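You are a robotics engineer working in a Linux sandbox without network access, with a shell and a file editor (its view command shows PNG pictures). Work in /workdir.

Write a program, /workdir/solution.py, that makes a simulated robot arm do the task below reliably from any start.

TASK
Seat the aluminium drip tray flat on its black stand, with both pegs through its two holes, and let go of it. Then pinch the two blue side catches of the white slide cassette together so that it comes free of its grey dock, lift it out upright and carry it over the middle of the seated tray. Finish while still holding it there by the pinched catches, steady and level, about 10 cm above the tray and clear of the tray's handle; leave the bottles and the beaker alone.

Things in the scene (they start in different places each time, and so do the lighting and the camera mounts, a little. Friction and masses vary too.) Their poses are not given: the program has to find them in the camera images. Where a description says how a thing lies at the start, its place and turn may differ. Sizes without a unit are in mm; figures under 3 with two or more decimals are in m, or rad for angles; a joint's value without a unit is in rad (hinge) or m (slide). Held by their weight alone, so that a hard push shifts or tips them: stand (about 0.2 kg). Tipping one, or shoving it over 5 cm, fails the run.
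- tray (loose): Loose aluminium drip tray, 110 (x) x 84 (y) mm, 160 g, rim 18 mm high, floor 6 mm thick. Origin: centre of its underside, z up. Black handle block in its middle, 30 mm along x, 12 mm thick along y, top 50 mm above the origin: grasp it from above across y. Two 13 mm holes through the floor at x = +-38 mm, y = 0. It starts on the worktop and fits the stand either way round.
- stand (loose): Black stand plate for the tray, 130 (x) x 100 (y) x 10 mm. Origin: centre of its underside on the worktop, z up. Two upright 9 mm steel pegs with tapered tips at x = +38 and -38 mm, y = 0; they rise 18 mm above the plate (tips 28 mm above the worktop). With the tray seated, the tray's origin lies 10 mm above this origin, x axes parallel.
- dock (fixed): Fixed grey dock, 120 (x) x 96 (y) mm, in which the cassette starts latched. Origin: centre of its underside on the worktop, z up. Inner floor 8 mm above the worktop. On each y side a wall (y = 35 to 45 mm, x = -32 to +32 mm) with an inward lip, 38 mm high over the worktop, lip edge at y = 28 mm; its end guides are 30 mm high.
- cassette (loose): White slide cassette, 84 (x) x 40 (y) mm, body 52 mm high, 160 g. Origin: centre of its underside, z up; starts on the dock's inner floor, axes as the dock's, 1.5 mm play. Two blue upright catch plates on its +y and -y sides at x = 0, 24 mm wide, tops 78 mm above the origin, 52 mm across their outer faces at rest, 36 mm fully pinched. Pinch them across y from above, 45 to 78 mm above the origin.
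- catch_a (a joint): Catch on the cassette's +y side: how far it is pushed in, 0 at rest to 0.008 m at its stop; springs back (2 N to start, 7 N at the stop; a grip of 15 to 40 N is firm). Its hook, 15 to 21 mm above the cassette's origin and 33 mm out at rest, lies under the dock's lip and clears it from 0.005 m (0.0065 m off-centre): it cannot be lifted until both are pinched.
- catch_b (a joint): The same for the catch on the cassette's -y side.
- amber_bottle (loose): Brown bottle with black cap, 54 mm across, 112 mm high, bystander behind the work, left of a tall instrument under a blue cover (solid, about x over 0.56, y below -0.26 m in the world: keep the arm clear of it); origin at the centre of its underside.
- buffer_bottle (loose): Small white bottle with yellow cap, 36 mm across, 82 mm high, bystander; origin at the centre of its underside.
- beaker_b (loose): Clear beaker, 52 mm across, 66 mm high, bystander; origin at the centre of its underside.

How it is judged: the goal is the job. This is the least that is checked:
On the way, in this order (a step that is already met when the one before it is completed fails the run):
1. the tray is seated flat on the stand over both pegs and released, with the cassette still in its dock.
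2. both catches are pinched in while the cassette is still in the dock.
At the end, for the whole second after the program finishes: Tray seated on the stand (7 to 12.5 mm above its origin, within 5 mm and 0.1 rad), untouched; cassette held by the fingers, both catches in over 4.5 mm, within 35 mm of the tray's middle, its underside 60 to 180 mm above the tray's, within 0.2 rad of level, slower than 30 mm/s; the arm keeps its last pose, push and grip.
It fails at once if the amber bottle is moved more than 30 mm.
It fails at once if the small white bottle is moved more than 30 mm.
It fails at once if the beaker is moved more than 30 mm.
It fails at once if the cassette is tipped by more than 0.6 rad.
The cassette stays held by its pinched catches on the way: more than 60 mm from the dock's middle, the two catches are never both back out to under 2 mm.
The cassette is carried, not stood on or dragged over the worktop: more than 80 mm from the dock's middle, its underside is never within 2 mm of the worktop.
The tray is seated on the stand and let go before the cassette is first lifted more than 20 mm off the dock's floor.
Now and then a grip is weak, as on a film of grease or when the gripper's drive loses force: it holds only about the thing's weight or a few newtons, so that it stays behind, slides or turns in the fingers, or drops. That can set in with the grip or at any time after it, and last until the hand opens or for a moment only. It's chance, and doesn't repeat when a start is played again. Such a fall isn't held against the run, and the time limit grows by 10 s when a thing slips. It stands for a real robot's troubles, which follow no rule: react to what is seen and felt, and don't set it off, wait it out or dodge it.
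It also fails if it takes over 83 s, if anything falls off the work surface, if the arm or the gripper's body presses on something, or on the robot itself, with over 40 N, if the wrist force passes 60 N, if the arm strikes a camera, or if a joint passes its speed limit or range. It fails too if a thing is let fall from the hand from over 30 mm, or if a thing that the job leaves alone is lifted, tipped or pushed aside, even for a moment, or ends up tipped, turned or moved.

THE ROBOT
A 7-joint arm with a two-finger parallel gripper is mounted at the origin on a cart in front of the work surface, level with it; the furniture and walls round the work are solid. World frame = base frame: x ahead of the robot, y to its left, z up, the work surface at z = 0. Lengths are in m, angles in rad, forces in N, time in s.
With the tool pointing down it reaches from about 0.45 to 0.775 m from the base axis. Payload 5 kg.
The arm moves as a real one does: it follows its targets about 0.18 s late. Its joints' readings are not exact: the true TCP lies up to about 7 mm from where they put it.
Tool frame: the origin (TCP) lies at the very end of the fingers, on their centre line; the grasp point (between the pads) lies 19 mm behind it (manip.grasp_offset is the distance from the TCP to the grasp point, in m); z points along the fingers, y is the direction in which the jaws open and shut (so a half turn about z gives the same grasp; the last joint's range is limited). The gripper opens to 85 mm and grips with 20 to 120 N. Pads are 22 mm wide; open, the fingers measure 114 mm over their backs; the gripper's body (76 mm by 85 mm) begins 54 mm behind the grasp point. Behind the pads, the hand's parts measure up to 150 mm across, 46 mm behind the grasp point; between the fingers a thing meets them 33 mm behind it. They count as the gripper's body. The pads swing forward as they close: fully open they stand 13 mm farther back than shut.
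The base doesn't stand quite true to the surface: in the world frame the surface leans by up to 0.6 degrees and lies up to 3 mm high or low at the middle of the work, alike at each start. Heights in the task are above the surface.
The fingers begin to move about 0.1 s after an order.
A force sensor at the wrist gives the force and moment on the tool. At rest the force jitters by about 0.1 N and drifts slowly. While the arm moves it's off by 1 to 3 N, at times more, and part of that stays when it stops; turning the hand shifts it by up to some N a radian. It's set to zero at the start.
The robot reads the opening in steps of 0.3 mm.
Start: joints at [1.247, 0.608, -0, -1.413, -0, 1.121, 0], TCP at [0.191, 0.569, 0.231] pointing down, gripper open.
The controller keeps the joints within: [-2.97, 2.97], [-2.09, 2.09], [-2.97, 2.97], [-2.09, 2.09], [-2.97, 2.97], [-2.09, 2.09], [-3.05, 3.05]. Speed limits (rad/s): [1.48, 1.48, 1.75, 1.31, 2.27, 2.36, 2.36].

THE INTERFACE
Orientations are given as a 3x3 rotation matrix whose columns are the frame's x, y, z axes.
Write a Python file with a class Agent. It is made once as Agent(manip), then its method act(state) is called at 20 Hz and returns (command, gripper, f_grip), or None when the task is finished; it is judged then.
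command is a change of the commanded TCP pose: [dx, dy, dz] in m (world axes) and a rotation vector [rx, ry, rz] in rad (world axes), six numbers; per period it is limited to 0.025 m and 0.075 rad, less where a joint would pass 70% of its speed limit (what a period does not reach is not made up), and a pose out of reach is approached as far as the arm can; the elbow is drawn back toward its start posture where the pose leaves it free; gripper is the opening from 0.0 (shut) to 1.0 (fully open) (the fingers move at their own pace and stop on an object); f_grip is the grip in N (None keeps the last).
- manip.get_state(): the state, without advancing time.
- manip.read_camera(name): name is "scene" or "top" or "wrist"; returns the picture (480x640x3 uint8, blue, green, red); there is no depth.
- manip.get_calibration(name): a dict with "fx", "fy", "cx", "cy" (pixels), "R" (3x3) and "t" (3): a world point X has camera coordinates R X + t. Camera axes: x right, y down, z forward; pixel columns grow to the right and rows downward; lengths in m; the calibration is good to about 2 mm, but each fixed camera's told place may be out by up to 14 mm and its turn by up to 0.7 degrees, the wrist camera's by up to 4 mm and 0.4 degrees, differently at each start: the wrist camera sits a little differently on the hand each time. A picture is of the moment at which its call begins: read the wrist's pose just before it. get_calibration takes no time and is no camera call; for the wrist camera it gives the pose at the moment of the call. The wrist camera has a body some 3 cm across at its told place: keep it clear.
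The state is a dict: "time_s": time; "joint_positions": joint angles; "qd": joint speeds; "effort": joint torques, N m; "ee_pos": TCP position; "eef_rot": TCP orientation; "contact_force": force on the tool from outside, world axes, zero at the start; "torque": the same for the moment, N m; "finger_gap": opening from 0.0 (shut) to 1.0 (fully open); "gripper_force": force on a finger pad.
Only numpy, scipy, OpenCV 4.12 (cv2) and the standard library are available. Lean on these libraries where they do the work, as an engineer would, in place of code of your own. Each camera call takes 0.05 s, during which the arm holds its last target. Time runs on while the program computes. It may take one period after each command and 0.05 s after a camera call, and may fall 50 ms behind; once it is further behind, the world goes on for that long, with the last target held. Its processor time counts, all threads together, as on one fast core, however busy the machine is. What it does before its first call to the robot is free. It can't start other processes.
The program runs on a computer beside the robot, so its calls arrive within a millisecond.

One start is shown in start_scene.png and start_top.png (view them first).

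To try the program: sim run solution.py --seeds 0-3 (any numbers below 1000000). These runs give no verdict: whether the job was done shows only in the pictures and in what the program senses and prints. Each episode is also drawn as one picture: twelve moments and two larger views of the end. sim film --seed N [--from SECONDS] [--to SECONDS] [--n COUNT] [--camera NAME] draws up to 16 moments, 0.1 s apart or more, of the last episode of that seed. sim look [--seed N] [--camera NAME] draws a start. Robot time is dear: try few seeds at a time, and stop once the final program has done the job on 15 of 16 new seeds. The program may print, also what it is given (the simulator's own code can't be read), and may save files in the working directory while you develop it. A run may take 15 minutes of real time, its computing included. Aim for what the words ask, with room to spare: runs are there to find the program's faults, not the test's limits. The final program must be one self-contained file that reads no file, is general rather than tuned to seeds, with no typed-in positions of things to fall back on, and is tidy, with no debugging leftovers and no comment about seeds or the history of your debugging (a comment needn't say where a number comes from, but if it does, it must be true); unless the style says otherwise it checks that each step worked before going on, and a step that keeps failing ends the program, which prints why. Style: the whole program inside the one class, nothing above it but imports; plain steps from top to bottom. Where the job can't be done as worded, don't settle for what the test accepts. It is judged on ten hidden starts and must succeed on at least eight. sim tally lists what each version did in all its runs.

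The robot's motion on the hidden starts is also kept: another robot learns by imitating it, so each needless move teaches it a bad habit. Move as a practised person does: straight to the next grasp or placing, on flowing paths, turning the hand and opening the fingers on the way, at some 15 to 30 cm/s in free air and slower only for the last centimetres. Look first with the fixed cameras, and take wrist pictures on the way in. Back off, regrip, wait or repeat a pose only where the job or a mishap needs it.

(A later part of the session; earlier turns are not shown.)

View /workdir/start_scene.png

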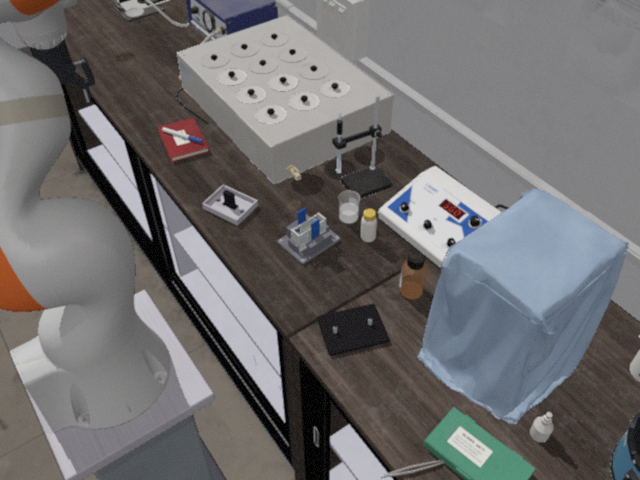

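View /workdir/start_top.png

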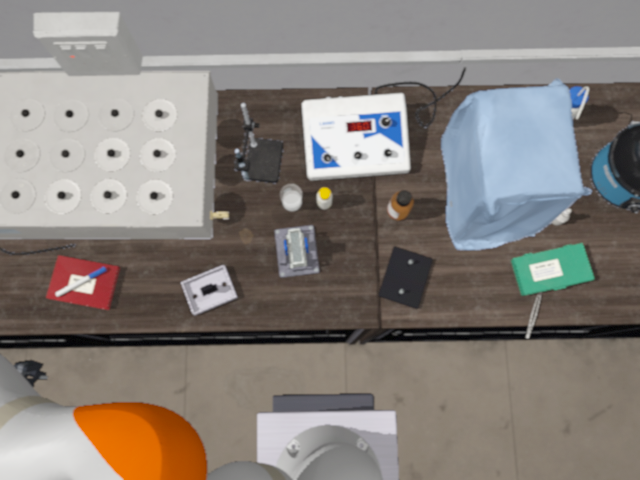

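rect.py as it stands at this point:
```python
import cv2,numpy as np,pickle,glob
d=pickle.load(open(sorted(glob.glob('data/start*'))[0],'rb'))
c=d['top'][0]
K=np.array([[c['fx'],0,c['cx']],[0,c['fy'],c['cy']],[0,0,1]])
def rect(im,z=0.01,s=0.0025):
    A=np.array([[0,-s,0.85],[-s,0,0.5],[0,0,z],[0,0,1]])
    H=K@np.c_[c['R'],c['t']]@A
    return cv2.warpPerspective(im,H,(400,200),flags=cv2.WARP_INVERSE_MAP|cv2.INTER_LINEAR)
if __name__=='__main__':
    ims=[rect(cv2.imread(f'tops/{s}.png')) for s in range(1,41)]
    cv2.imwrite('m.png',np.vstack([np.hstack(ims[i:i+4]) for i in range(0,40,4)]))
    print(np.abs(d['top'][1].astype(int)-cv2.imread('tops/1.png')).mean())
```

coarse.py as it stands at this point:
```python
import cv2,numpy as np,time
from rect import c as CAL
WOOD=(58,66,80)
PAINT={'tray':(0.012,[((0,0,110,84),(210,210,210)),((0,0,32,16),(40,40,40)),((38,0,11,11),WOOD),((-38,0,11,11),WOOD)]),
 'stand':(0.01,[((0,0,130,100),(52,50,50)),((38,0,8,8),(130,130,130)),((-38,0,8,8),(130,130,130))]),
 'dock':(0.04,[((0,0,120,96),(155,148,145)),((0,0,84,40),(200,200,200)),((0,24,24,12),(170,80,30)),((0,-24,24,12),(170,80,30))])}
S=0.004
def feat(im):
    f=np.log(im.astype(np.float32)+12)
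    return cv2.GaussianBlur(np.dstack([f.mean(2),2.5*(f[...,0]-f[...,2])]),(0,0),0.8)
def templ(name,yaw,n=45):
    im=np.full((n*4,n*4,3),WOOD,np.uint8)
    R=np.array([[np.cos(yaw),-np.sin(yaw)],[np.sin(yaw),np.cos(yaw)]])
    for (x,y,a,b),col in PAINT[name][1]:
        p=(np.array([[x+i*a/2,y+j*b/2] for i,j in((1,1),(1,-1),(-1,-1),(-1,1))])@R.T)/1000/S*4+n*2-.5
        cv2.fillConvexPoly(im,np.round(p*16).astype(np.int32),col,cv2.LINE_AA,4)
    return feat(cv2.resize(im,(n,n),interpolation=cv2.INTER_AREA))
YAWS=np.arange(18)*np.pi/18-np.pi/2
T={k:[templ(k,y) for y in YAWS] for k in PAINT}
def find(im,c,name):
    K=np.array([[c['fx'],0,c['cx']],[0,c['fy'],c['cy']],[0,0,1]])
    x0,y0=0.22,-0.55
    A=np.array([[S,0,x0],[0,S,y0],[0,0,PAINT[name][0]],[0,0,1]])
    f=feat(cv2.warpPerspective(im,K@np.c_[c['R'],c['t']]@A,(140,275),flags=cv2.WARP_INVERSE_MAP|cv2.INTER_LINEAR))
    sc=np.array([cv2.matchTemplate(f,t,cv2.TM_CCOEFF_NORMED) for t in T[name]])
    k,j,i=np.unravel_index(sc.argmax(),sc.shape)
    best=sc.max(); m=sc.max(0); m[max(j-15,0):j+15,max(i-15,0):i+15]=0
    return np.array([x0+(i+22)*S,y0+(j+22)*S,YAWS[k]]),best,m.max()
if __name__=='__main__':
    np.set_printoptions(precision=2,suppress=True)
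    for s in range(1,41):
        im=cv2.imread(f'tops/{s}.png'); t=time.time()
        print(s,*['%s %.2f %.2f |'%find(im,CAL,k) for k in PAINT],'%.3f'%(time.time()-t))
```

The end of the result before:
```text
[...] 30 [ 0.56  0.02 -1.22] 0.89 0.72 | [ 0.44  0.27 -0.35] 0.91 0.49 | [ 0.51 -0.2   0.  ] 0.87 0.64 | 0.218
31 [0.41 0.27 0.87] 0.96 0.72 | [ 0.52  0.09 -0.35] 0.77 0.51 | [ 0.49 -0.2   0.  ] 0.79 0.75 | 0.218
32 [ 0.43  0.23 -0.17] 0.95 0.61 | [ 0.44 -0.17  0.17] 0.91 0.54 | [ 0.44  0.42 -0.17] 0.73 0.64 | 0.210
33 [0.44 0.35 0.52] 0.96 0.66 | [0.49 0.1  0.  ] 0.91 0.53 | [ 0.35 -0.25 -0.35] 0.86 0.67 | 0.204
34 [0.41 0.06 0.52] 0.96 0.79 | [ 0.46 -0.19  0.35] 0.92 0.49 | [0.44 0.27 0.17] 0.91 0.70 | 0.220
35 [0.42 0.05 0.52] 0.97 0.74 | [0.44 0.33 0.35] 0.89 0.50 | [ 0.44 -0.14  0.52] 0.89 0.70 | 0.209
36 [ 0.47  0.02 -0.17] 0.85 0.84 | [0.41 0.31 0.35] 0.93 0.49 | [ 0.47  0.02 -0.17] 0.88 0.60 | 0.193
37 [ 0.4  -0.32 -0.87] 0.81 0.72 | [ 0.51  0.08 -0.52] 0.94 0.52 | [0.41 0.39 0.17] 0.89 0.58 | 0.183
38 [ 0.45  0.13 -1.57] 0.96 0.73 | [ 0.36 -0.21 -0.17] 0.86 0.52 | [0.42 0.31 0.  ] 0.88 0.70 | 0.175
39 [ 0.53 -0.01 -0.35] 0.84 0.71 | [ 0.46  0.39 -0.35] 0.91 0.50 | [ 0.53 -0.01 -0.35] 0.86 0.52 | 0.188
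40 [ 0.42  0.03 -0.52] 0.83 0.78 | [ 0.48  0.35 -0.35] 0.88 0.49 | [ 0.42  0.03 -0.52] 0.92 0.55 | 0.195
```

```bash
cd /workdir; python3 - <<'E'
src=open('coarse.py').read().split("if __name__")[0].replace("from rect import c as CAL\n","")
src+='''
import pickle
from scipy.spatial.transform import Rotation as Rot
class Agent:
    def __init__(s,m):
        s.m=m; s.g=s.run(); s.log=[]; s.pics=[]
    def act(s,st):
        s.st=st
        return next(s.g,None)
    def snap(s,n,tag):
        st=s.m.get_state(); c=s.m.get_calibration(n); im=s.m.read_camera(n); s.pics.append((tag,n,st,c,im)); return im,c
    def go(s,p,yaw,grip=1.0,v=0.25):
        a=s.p.copy(); y0=s.yaw; p=np.array(p)
        n=int(max(np.linalg.norm(p-a)/v,abs(yaw-y0)/0.9,0.3)*1.5*20)+1
        for i in range(1,n+1):
            u=i/n; u=u*u*(3-2*u); q=a+(p-a)*u; r=np.hypot(*q[:2]); q[:2]*=max(r,0.43)/r; y=y0+(yaw-y0)*u
            d=np.r_[q-s.p,0,0,y-s.yaw]; s.p=q; s.yaw=y
            s.log.append((s.p.copy(),s.yaw,s.st))
            yield d,grip,None
    def wait(s,n,grip=1.0):
        for i in range(n):
            s.log.append((s.p.copy(),s.yaw,s.st))
            yield np.zeros(6),grip,None
    def run(s):
        s.p=s.st['ee_pos'].copy(); s.yaw=np.arctan2(s.st['eef_rot'][1,0],s.st['eef_rot'][0,0])
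        im,c=s.snap('top','start'); s.snap('scene','start')
        P={k:find(im,c,k) for k in PAINT}; print(P)
        for k in sorted(P,key=lambda k:-P[k][0][1]):
            x,y,w=P[k][0]; g={'tray':.45,'stand':.14,'dock':.85}[k]
            yield from s.go([x,y,.19],w,g); s.snap('wrist',k)
            yield from s.wait(8,g); s.snap('wrist',k)
            yield from s.go([x,y,{'tray':.09,'stand':.07,'dock':.12}[k]],w,g); yield from s.wait(8,g); s.snap('wrist',k); s.snap('top',k); s.snap('scene',k)
            yield from s.go([x,y,.16],w,g)
        pickle.dump((P,s.pics,s.log),open('data/probe_%d.pkl'%time.time_ns(),'wb'))
'''
open('probe2.py','w').write(src)
E
sim run probe2.py --seeds 2; sim run probe2.py --seeds 13
python3 - <<'E'
import pickle,glob,cv2,numpy as np
for i,f in enumerate(sorted(glob.glob('/workdir/data/probe*'))):
    P,pics,log=pickle.load(open(f,'rb'))
    w=[p[4] for p in pics if p[1]=='wrist']
    cv2.imwrite(f'/workdir/w{i}.png',np.vstack([np.hstack(w[j:j+3]) for j in (0,3,6)]))
E
```

View /workdir/w0.png

View /workdir/w1.png

```text
seed 2: ran (13.8 s, 0.15 s of it while the program computed)
  peaks (forces smoothed over 0.04 s; joint_speed as a share of its limit): {'wrist_N': 1.79, 'joint_speed': 0.27}
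  printed:
    {'tray': (array([ 0.472     , -0.082     , -0.52359878]), np.float32(0.96194077), np.float32(0.67870617)), 'stand': (array([ 0.564     ,  0.166     , -0.52359878]), np.float32(0.92246306), np.float32(0.4841938)), 'dock': (array([ 0.452     ,  0.354     , -0.34906585]), np.float32(0.9002257), np.float32(0.73344386))}
seed 2 drawn, picture: /workdir/pics/film_3_2.png
1 run
seed 13: ran (14.23 s, 0.13 s of it while the program computed)
  peaks (forces smoothed over 0.04 s; joint_speed as a share of its limit): {'wrist_N': 1.79, 'joint_speed': 0.32}
  printed:
    {'tray': (array([0.472     , 0.41      , 0.17453293]), np.float32(0.95394146), np.float32(0.73570704)), 'stand': (array([ 0.52      ,  0.19      , -0.52359878]), np.float32(0.945209), np.float32(0.47356418)), 'dock': (array([ 0.436     , -0.25      , -0.34906585]), np.float32(0.8902934), np.float32(0.6951286))}
seed 13 drawn, picture: /workdir/pics/film_4_13.png
1 run
```

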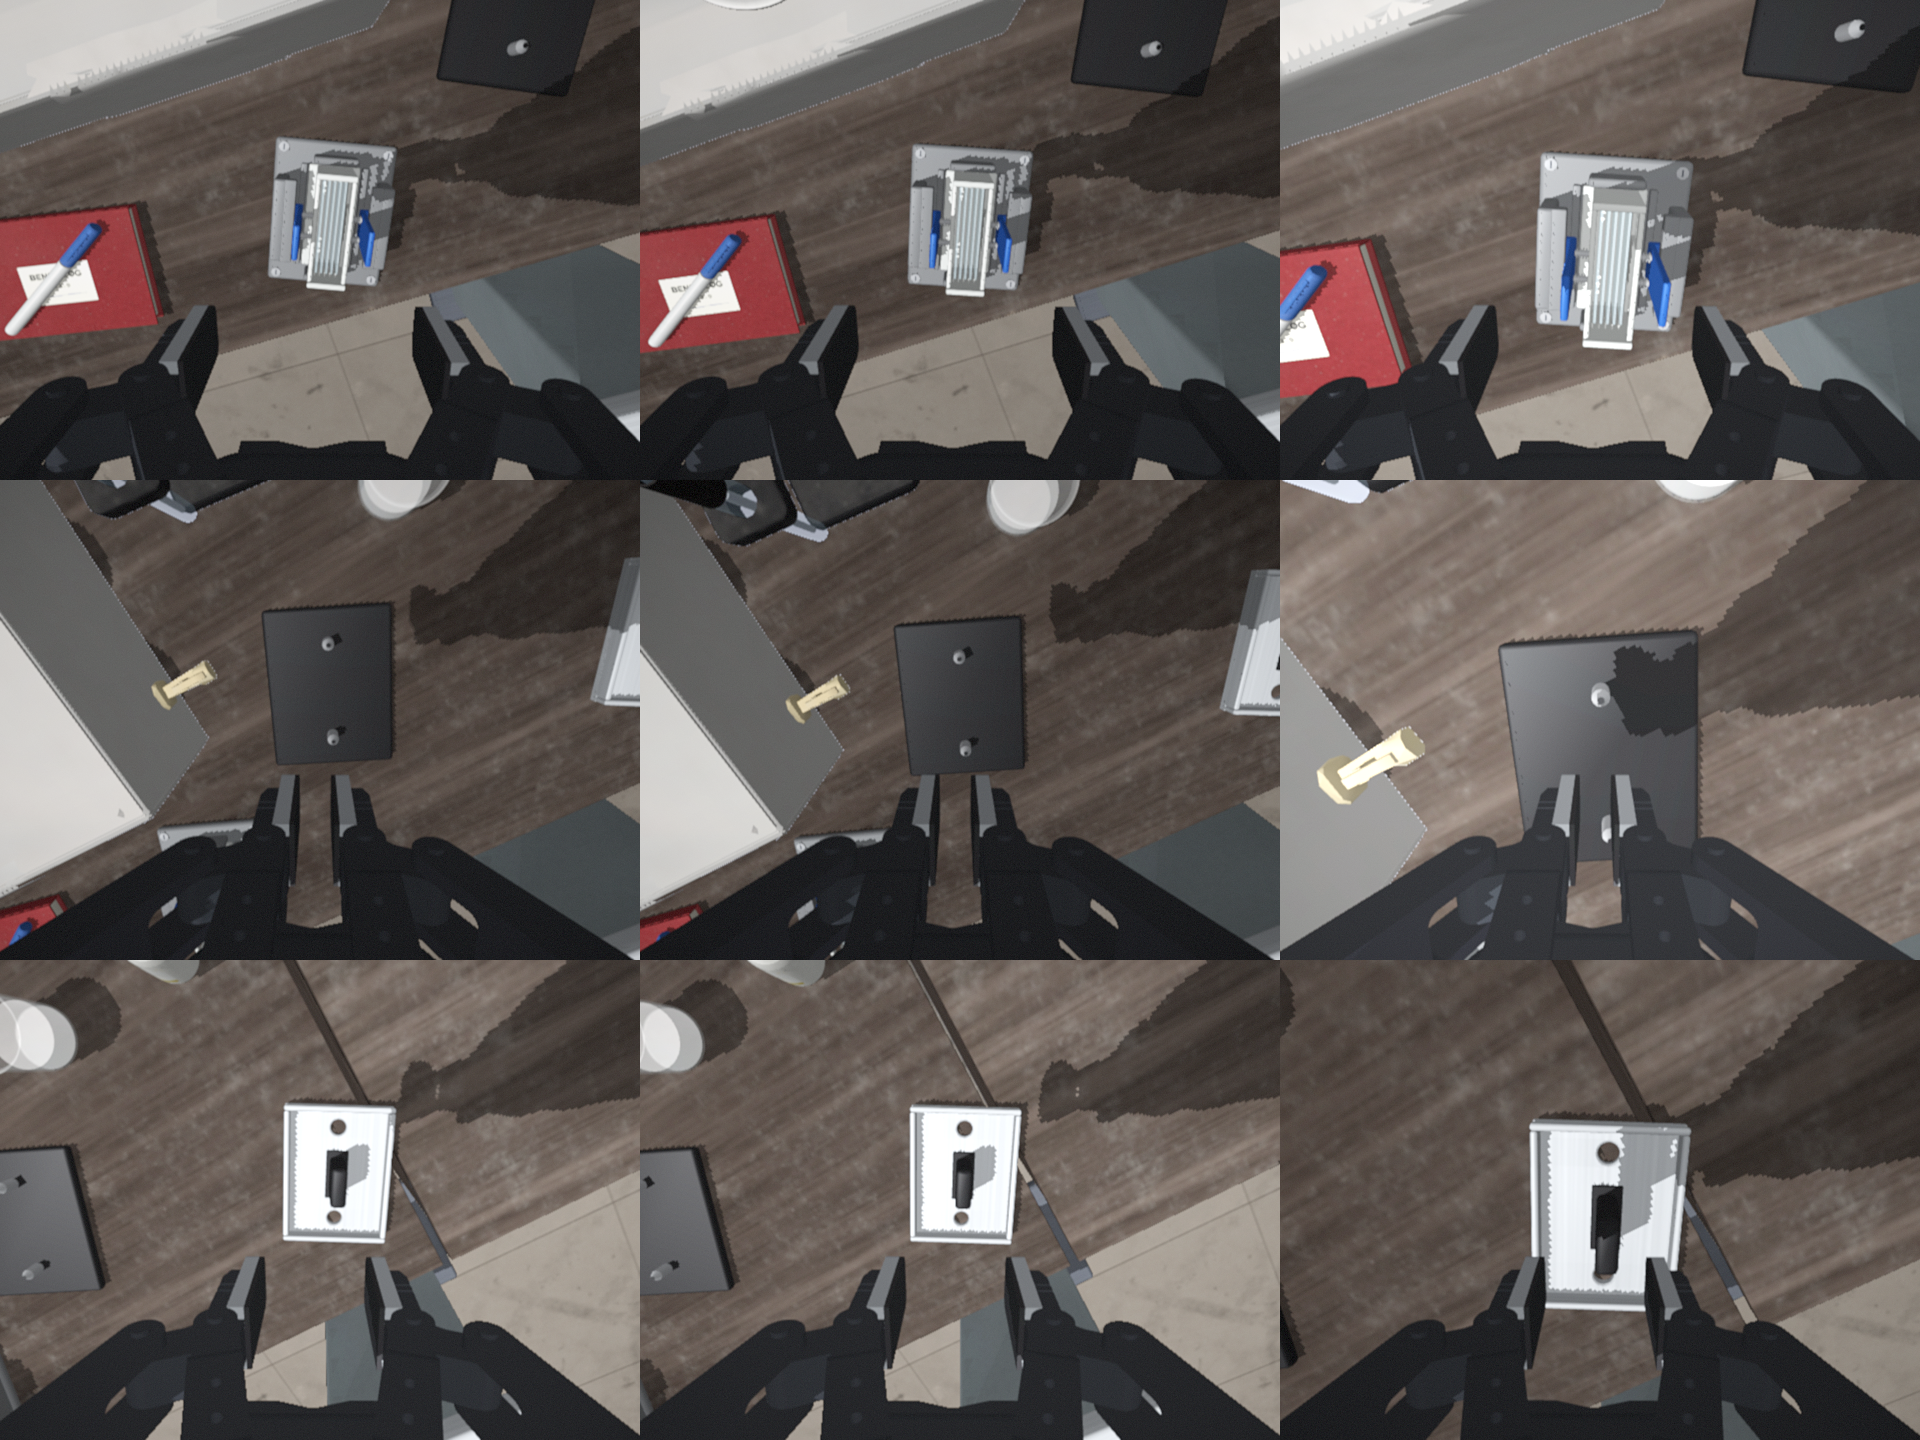

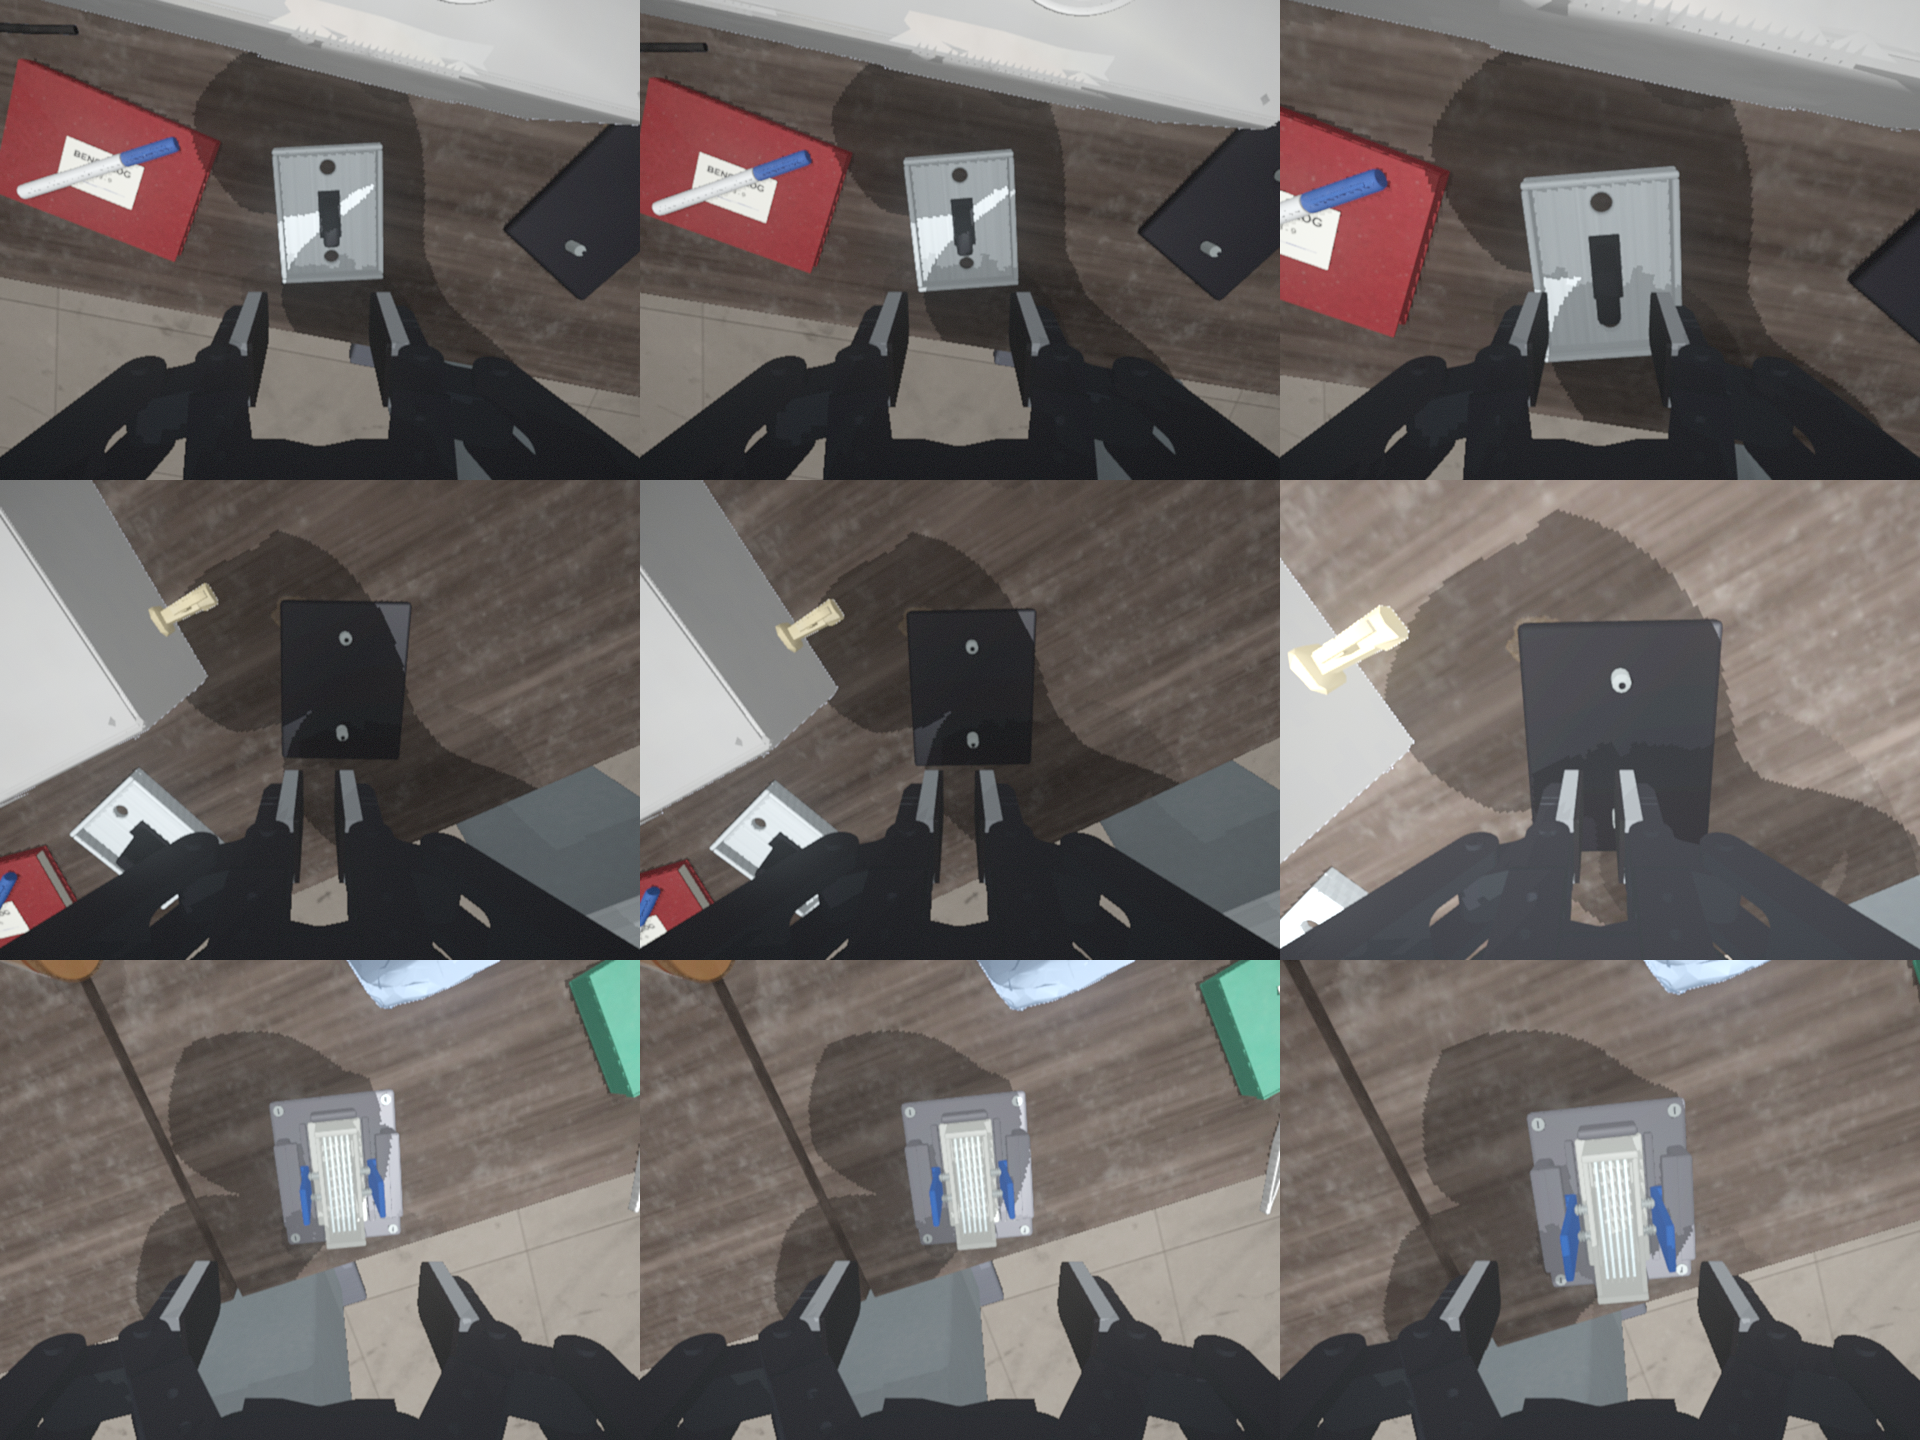

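```bash
cd /workdir; python3 - <<'E'
import pickle,glob,cv2,numpy as np
np.set_printoptions(precision=4,suppress=True)
rows=[];z=[]
for i,f in enumerate(sorted(glob.glob('/workdir/data/probe*'))):
    P,pics,log=pickle.load(open(f,'rb'))
    w=[p for p in pics if p[1]=='wrist'][2::3]
    r=[]
    for p in w:
        g=np.log(cv2.GaussianBlur(p[4].astype(np.float32),(0,0),0.8)+5); c=g[...,0]-g[...,2]
        r.append(np.clip(128+c*300,0,255).astype(np.uint8))
    rows.append(np.hstack(r))
    z.append(np.hstack([cv2.resize(p[4][120:390,220:440],None,fx=3,fy=3,interpolation=cv2.INTER_CUBIC) for p in sorted(w,key=lambda p:p[0])]))
    if i==0:
        for p,y,st in log[::2][:60]: print('%.2f'%st['time_s'],p,st['ee_pos']-p,'%.4f'%(np.arctan2(st['eef_rot'][1,0],st['eef_rot'][0,0])-y),st['eef_rot'][:2,2],st['contact_force'].round(2),'%.3f'%st['finger_gap'])
cv2.imwrite('m.png',np.vstack(rows)); cv2.imwrite('m2.png',np.vstack(z))
E
```

View /workdir/m.png

View /workdir/m2.png

View /workdir/pics/film_4_13.png

```text
0.00 [0.1912 0.5686 0.2313] [-0.0003  0.0002  0.    ] 0.0016 [-0. -0.] [0. 0. 0.] 1.000
0.35 [0.1932 0.5669 0.231 ] [-0.0023  0.0019  0.0004] 0.0139 [0. 0.] [-0.12 -0.04  0.03] 1.000
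0.45 [0.1972 0.5636 0.2303] [-0.0057  0.0047  0.0009] 0.0344 [-0.  0.] [-0.13  0.13 -0.39] 0.861
0.55 [0.2029 0.5589 0.2294] [-0.0094  0.0077  0.0015] 0.0572 [-0.  0.] [-0.2   0.46  0.42] 0.849
0.65 [0.2102 0.5529 0.2283] [-0.0131  0.0107  0.002 ] 0.0795 [-0.0001 -0.    ] [-0.82  0.73  0.12] 0.849
0.75 [0.219  0.5457 0.2269] [-0.0164  0.0136  0.0026] 0.1004 [-0.  0.] [-0.18 -0.06 -0.16] 0.849
0.85 [0.229  0.5375 0.2253] [-0.0195  0.0161  0.0031] 0.1192 [-0. -0.] [-0.23  0.13  0.17] 0.849
0.95 [0.2401 0.5283 0.2235] [-0.0222  0.0184  0.0035] 0.1361 [-0. -0.] [-0.4   0.18  0.24] 0.849
1.05 [0.2522 0.5183 0.2216] [-0.0246  0.0204  0.0039] 0.1508 [-0. -0.] [-0.21 -0.26  0.22] 0.849
1.15 [0.2651 0.5077 0.2196] [-0.0266  0.0221  0.0042] 0.1633 [-0.     -0.0001] [-0.47 -0.46  1.13] 0.849
1.25 [0.2786 0.4966 0.2174] [-0.0283  0.0235  0.0045] 0.1737 [-0.     -0.0001] [-0.39 -0.35 -0.51] 0.849
1.35 [0.2926 0.4851 0.2152] [-0.0296  0.0247  0.0047] 0.1820 [-0.     -0.0001] [-1.15 -0.24 -1.1 ] 0.849
1.45 [0.307  0.4733 0.213 ] [-0.0306  0.0255  0.0048] 0.1881 [-0.     -0.0001] [-0.07  0.34 -1.17] 0.849
1.55 [0.3214 0.4614 0.2107] [-0.0312  0.0261  0.0049] 0.1921 [-0.0001 -0.0001] [ 0.15  0.48 -0.73] 0.849
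1.65 [0.3359 0.4495 0.2084] [-0.0315  0.0263  0.005 ] 0.1939 [-0.0001 -0.0001] [-0.36  0.09 -0.12] 0.849
1.75 [0.3502 0.4377 0.2061] [-0.0314  0.0263  0.005 ] 0.1935 [-0.0001 -0.0001] [-0.19 -0.75 -0.24] 0.849
1.85 [0.3642 0.4262 0.2039] [-0.031   0.026   0.0049] 0.1911 [-0.0001  0.    ] [ 0.13  0.02 -0.5 ] 0.849
1.95 [0.3778 0.4151 0.2017] [-0.0303  0.0253  0.0048] 0.1865 [-0.0001 -0.    ] [-1.46 -0.1   0.01] 0.849
2.05 [0.3907 0.4045 0.1997] [-0.0292  0.0244  0.0046] 0.1797 [-0.0001 -0.    ] [ 0.21 -0.7   0.23] 0.849
2.15 [0.4028 0.3945 0.1978] [-0.0277  0.0232  0.0044] 0.1708 [-0.0001 -0.    ] [-0.3  -0.44 -0.44] 0.849
2.25 [0.4139 0.3854 0.196 ] [-0.026   0.0217  0.0041] 0.1598 [-0.0001 -0.    ] [-0.8  -0.82  0.18] 0.849
2.35 [0.4239 0.3771 0.1944] [-0.0238  0.0199  0.0038] 0.1466 [-0.0001 -0.    ] [0.06 0.36 0.09] 0.849
2.45 [0.4327 0.3699 0.1931] [-0.0213  0.0178  0.0034] 0.1313 [-0.0001 -0.    ] [-0.45 -0.45 -0.16] 0.849
2.55 [0.44   0.3639 0.1919] [-0.0185  0.0154  0.0029] 0.1139 [-0. -0.] [-0.64 -0.6   0.49] 0.849
2.65 [0.4457 0.3592 0.191 ] [-0.0153  0.0128  0.0024] 0.0943 [-0. -0.] [ 0.01 -0.09 -0.5 ] 0.849
2.75 [0.4497 0.3559 0.1904] [-0.0118  0.0098  0.0019] 0.0726 [-0.     -0.0001] [-0.02  0.19 -0.81] 0.849
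2.85 [0.4517 0.3542 0.19  ] [-0.0079  0.0066  0.0013] 0.0488 [ 0.     -0.0001] [-0.41 -0.02 -0.22] 0.849
2.95 [0.452 0.354 0.19 ] [-0.0039  0.0033  0.0006] 0.0244 [ 0.0001 -0.    ] [-0.04 -0.73  0.14] 0.849
3.10 [0.452 0.354 0.19 ] [-0.0009  0.0007  0.0001] 0.0058 [ 0. -0.] [-0.08 -0.2  -0.23] 0.849
3.20 [0.452 0.354 0.19 ] [-0.0003  0.0002  0.    ] 0.0020 [-0. -0.] [-0.29 -0.28  0.16] 0.849
3.30 [0.452 0.354 0.19 ] [-0.0001  0.0001  0.    ] 0.0007 [-0. -0.] [-0.15 -0.26  0.02] 0.849
3.40 [0.452 0.354 0.188] [-0.     0.     0.002] 0.0002 [-0. -0.] [-0.29 -0.23  0.01] 0.849
3.55 [0.452  0.354  0.1749] [0.     0.     0.0148] 0.0000 [0.0001 0.0001] [-0.09 -0.16  0.92] 0.849
3.65 [0.452 0.354 0.155] [0.0002 0.0001 0.0306] 0.0000 [0.0004 0.0003] [-0.2  -0.68  1.71] 0.849
3.75 [0.452  0.354  0.1351] [0.0002 0.0001 0.0389] 0.0000 [0.0004 0.0002] [-0.52  0.04  1.56] 0.849
3.85 [0.452 0.354 0.122] [0.0003 0.0002 0.0353] 0.0001 [0.0003 0.0001] [-0.77 -0.05  1.39] 0.849
3.95 [0.452 0.354 0.12 ] [0.0002 0.0001 0.02  ] 0.0000 [-0.     -0.0002] [ 0.37  0.2  -0.79] 0.849
4.05 [0.452 0.354 0.12 ] [0.     0.     0.0081] 0.0000 [-0.0003 -0.0004] [ 0.61 -0.65 -2.  ] 0.849
4.15 [0.452 0.354 0.12 ] [-0.     -0.0001  0.0028] -0.0000 [-0.0003 -0.0004] [-0.67 -0.06 -0.49] 0.849
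4.25 [0.452 0.354 0.12 ] [-0.    -0.     0.001] -0.0000 [-0.0002 -0.0002] [-0.28 -0.08 -0.19] 0.849
4.35 [0.452  0.354  0.1211] [-0.     -0.     -0.0008] -0.0000 [-0.0001 -0.0001] [-0.29 -0.12 -0.04] 0.849
4.60 [0.452  0.354  0.1286] [-0.     -0.     -0.0085] -0.0000 [-0.0001 -0.0001] [-0.09 -0.11 -0.22] 0.849
4.70 [0.452 0.354 0.14 ] [-0.0001 -0.     -0.0175] -0.0000 [-0.0003 -0.0002] [-0.32 -0.45 -0.48] 0.849
4.80 [0.452  0.354  0.1514] [-0.0001 -0.     -0.0223] 0.0000 [-0.0003 -0.0002] [-0.02  0.18 -0.93] 0.849
4.90 [0.452  0.354  0.1589] [-0.      0.     -0.0202] 0.0000 [-0.0002 -0.    ] [-0.35 -0.34 -0.21] 0.849
5.00 [0.4524 0.3532 0.1601] [-0.0004  0.0009 -0.0116] 0.0007 [-0.      0.0001] [-0.69 -0.37 -0.6 ] 0.849
5.10 [0.4558 0.3476 0.161 ] [-0.0037  0.0065 -0.0056] 0.0059 [0.0002 0.0003] [ 0.   -0.22  0.25] 0.849
5.20 [0.4621 0.337  0.1627] [-0.009   0.0152 -0.004 ] 0.0143 [0.0001 0.0003] [-0.67  0.7  -0.32] 0.699
5.30 [0.4707 0.3226 0.165 ] [-0.0144  0.0243 -0.0044] 0.0227 [-0.      0.0002] [-1.02  1.01 -0.64] 0.524
5.40 [0.481  0.3053 0.1678] [-0.019   0.0321 -0.0053] 0.0299 [-0.      0.0001] [-1.07  1.59 -0.2 ] 0.345
5.50 [0.4926 0.2858 0.1709] [-0.0225  0.0382 -0.0061] 0.0356 [-0.0001  0.0001] [-1.9   0.49 -0.32] 0.167
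5.60 [0.5049 0.2652 0.1742] [-0.0249  0.0425 -0.0068] 0.0394 [-0.0001  0.0001] [-0.92  1.52  0.44] 0.139
5.70 [0.5173 0.2444 0.1775] [-0.0261  0.0447 -0.0071] 0.0414 [-0.  0.] [ 0.05  0.25 -0.12] 0.139
5.80 [0.5293 0.2243 0.1807] [-0.0262  0.0449 -0.0071] 0.0415 [-0.  0.] [ 0.15  0.03 -0.34] 0.139
5.90 [0.5403 0.2057 0.1837] [-0.025   0.0431 -0.0068] 0.0398 [ 0. -0.] [ 0.36 -1.44  0.21] 0.139
6.00 [0.5499 0.1897 0.1862] [-0.0228  0.0393 -0.0062] 0.0361 [ 0. -0.] [-0.37 -0.87 -0.19] 0.139
6.10 [0.5574 0.1772 0.1882] [-0.0193  0.0334 -0.0053] 0.0306 [ 0.0001 -0.    ] [-0.5  -0.47 -0.25] 0.139
6.20 [0.5622 0.1689 0.1895] [-0.0147  0.0254 -0.004 ] 0.0233 [ 0.0001 -0.0001] [ 0.47 -0.24 -0.3 ] 0.139
6.30 [0.564 0.166 0.19 ] [-0.0089  0.0155 -0.0025] 0.0141 [ 0.0001 -0.0001] [ 0.87 -1.04 -0.01] 0.139
6.45 [0.564 0.166 0.19 ] [-0.0023  0.0041 -0.0007] 0.0035 [ 0.0001 -0.0001] [ 0.5  -0.97  0.49] 0.139
```

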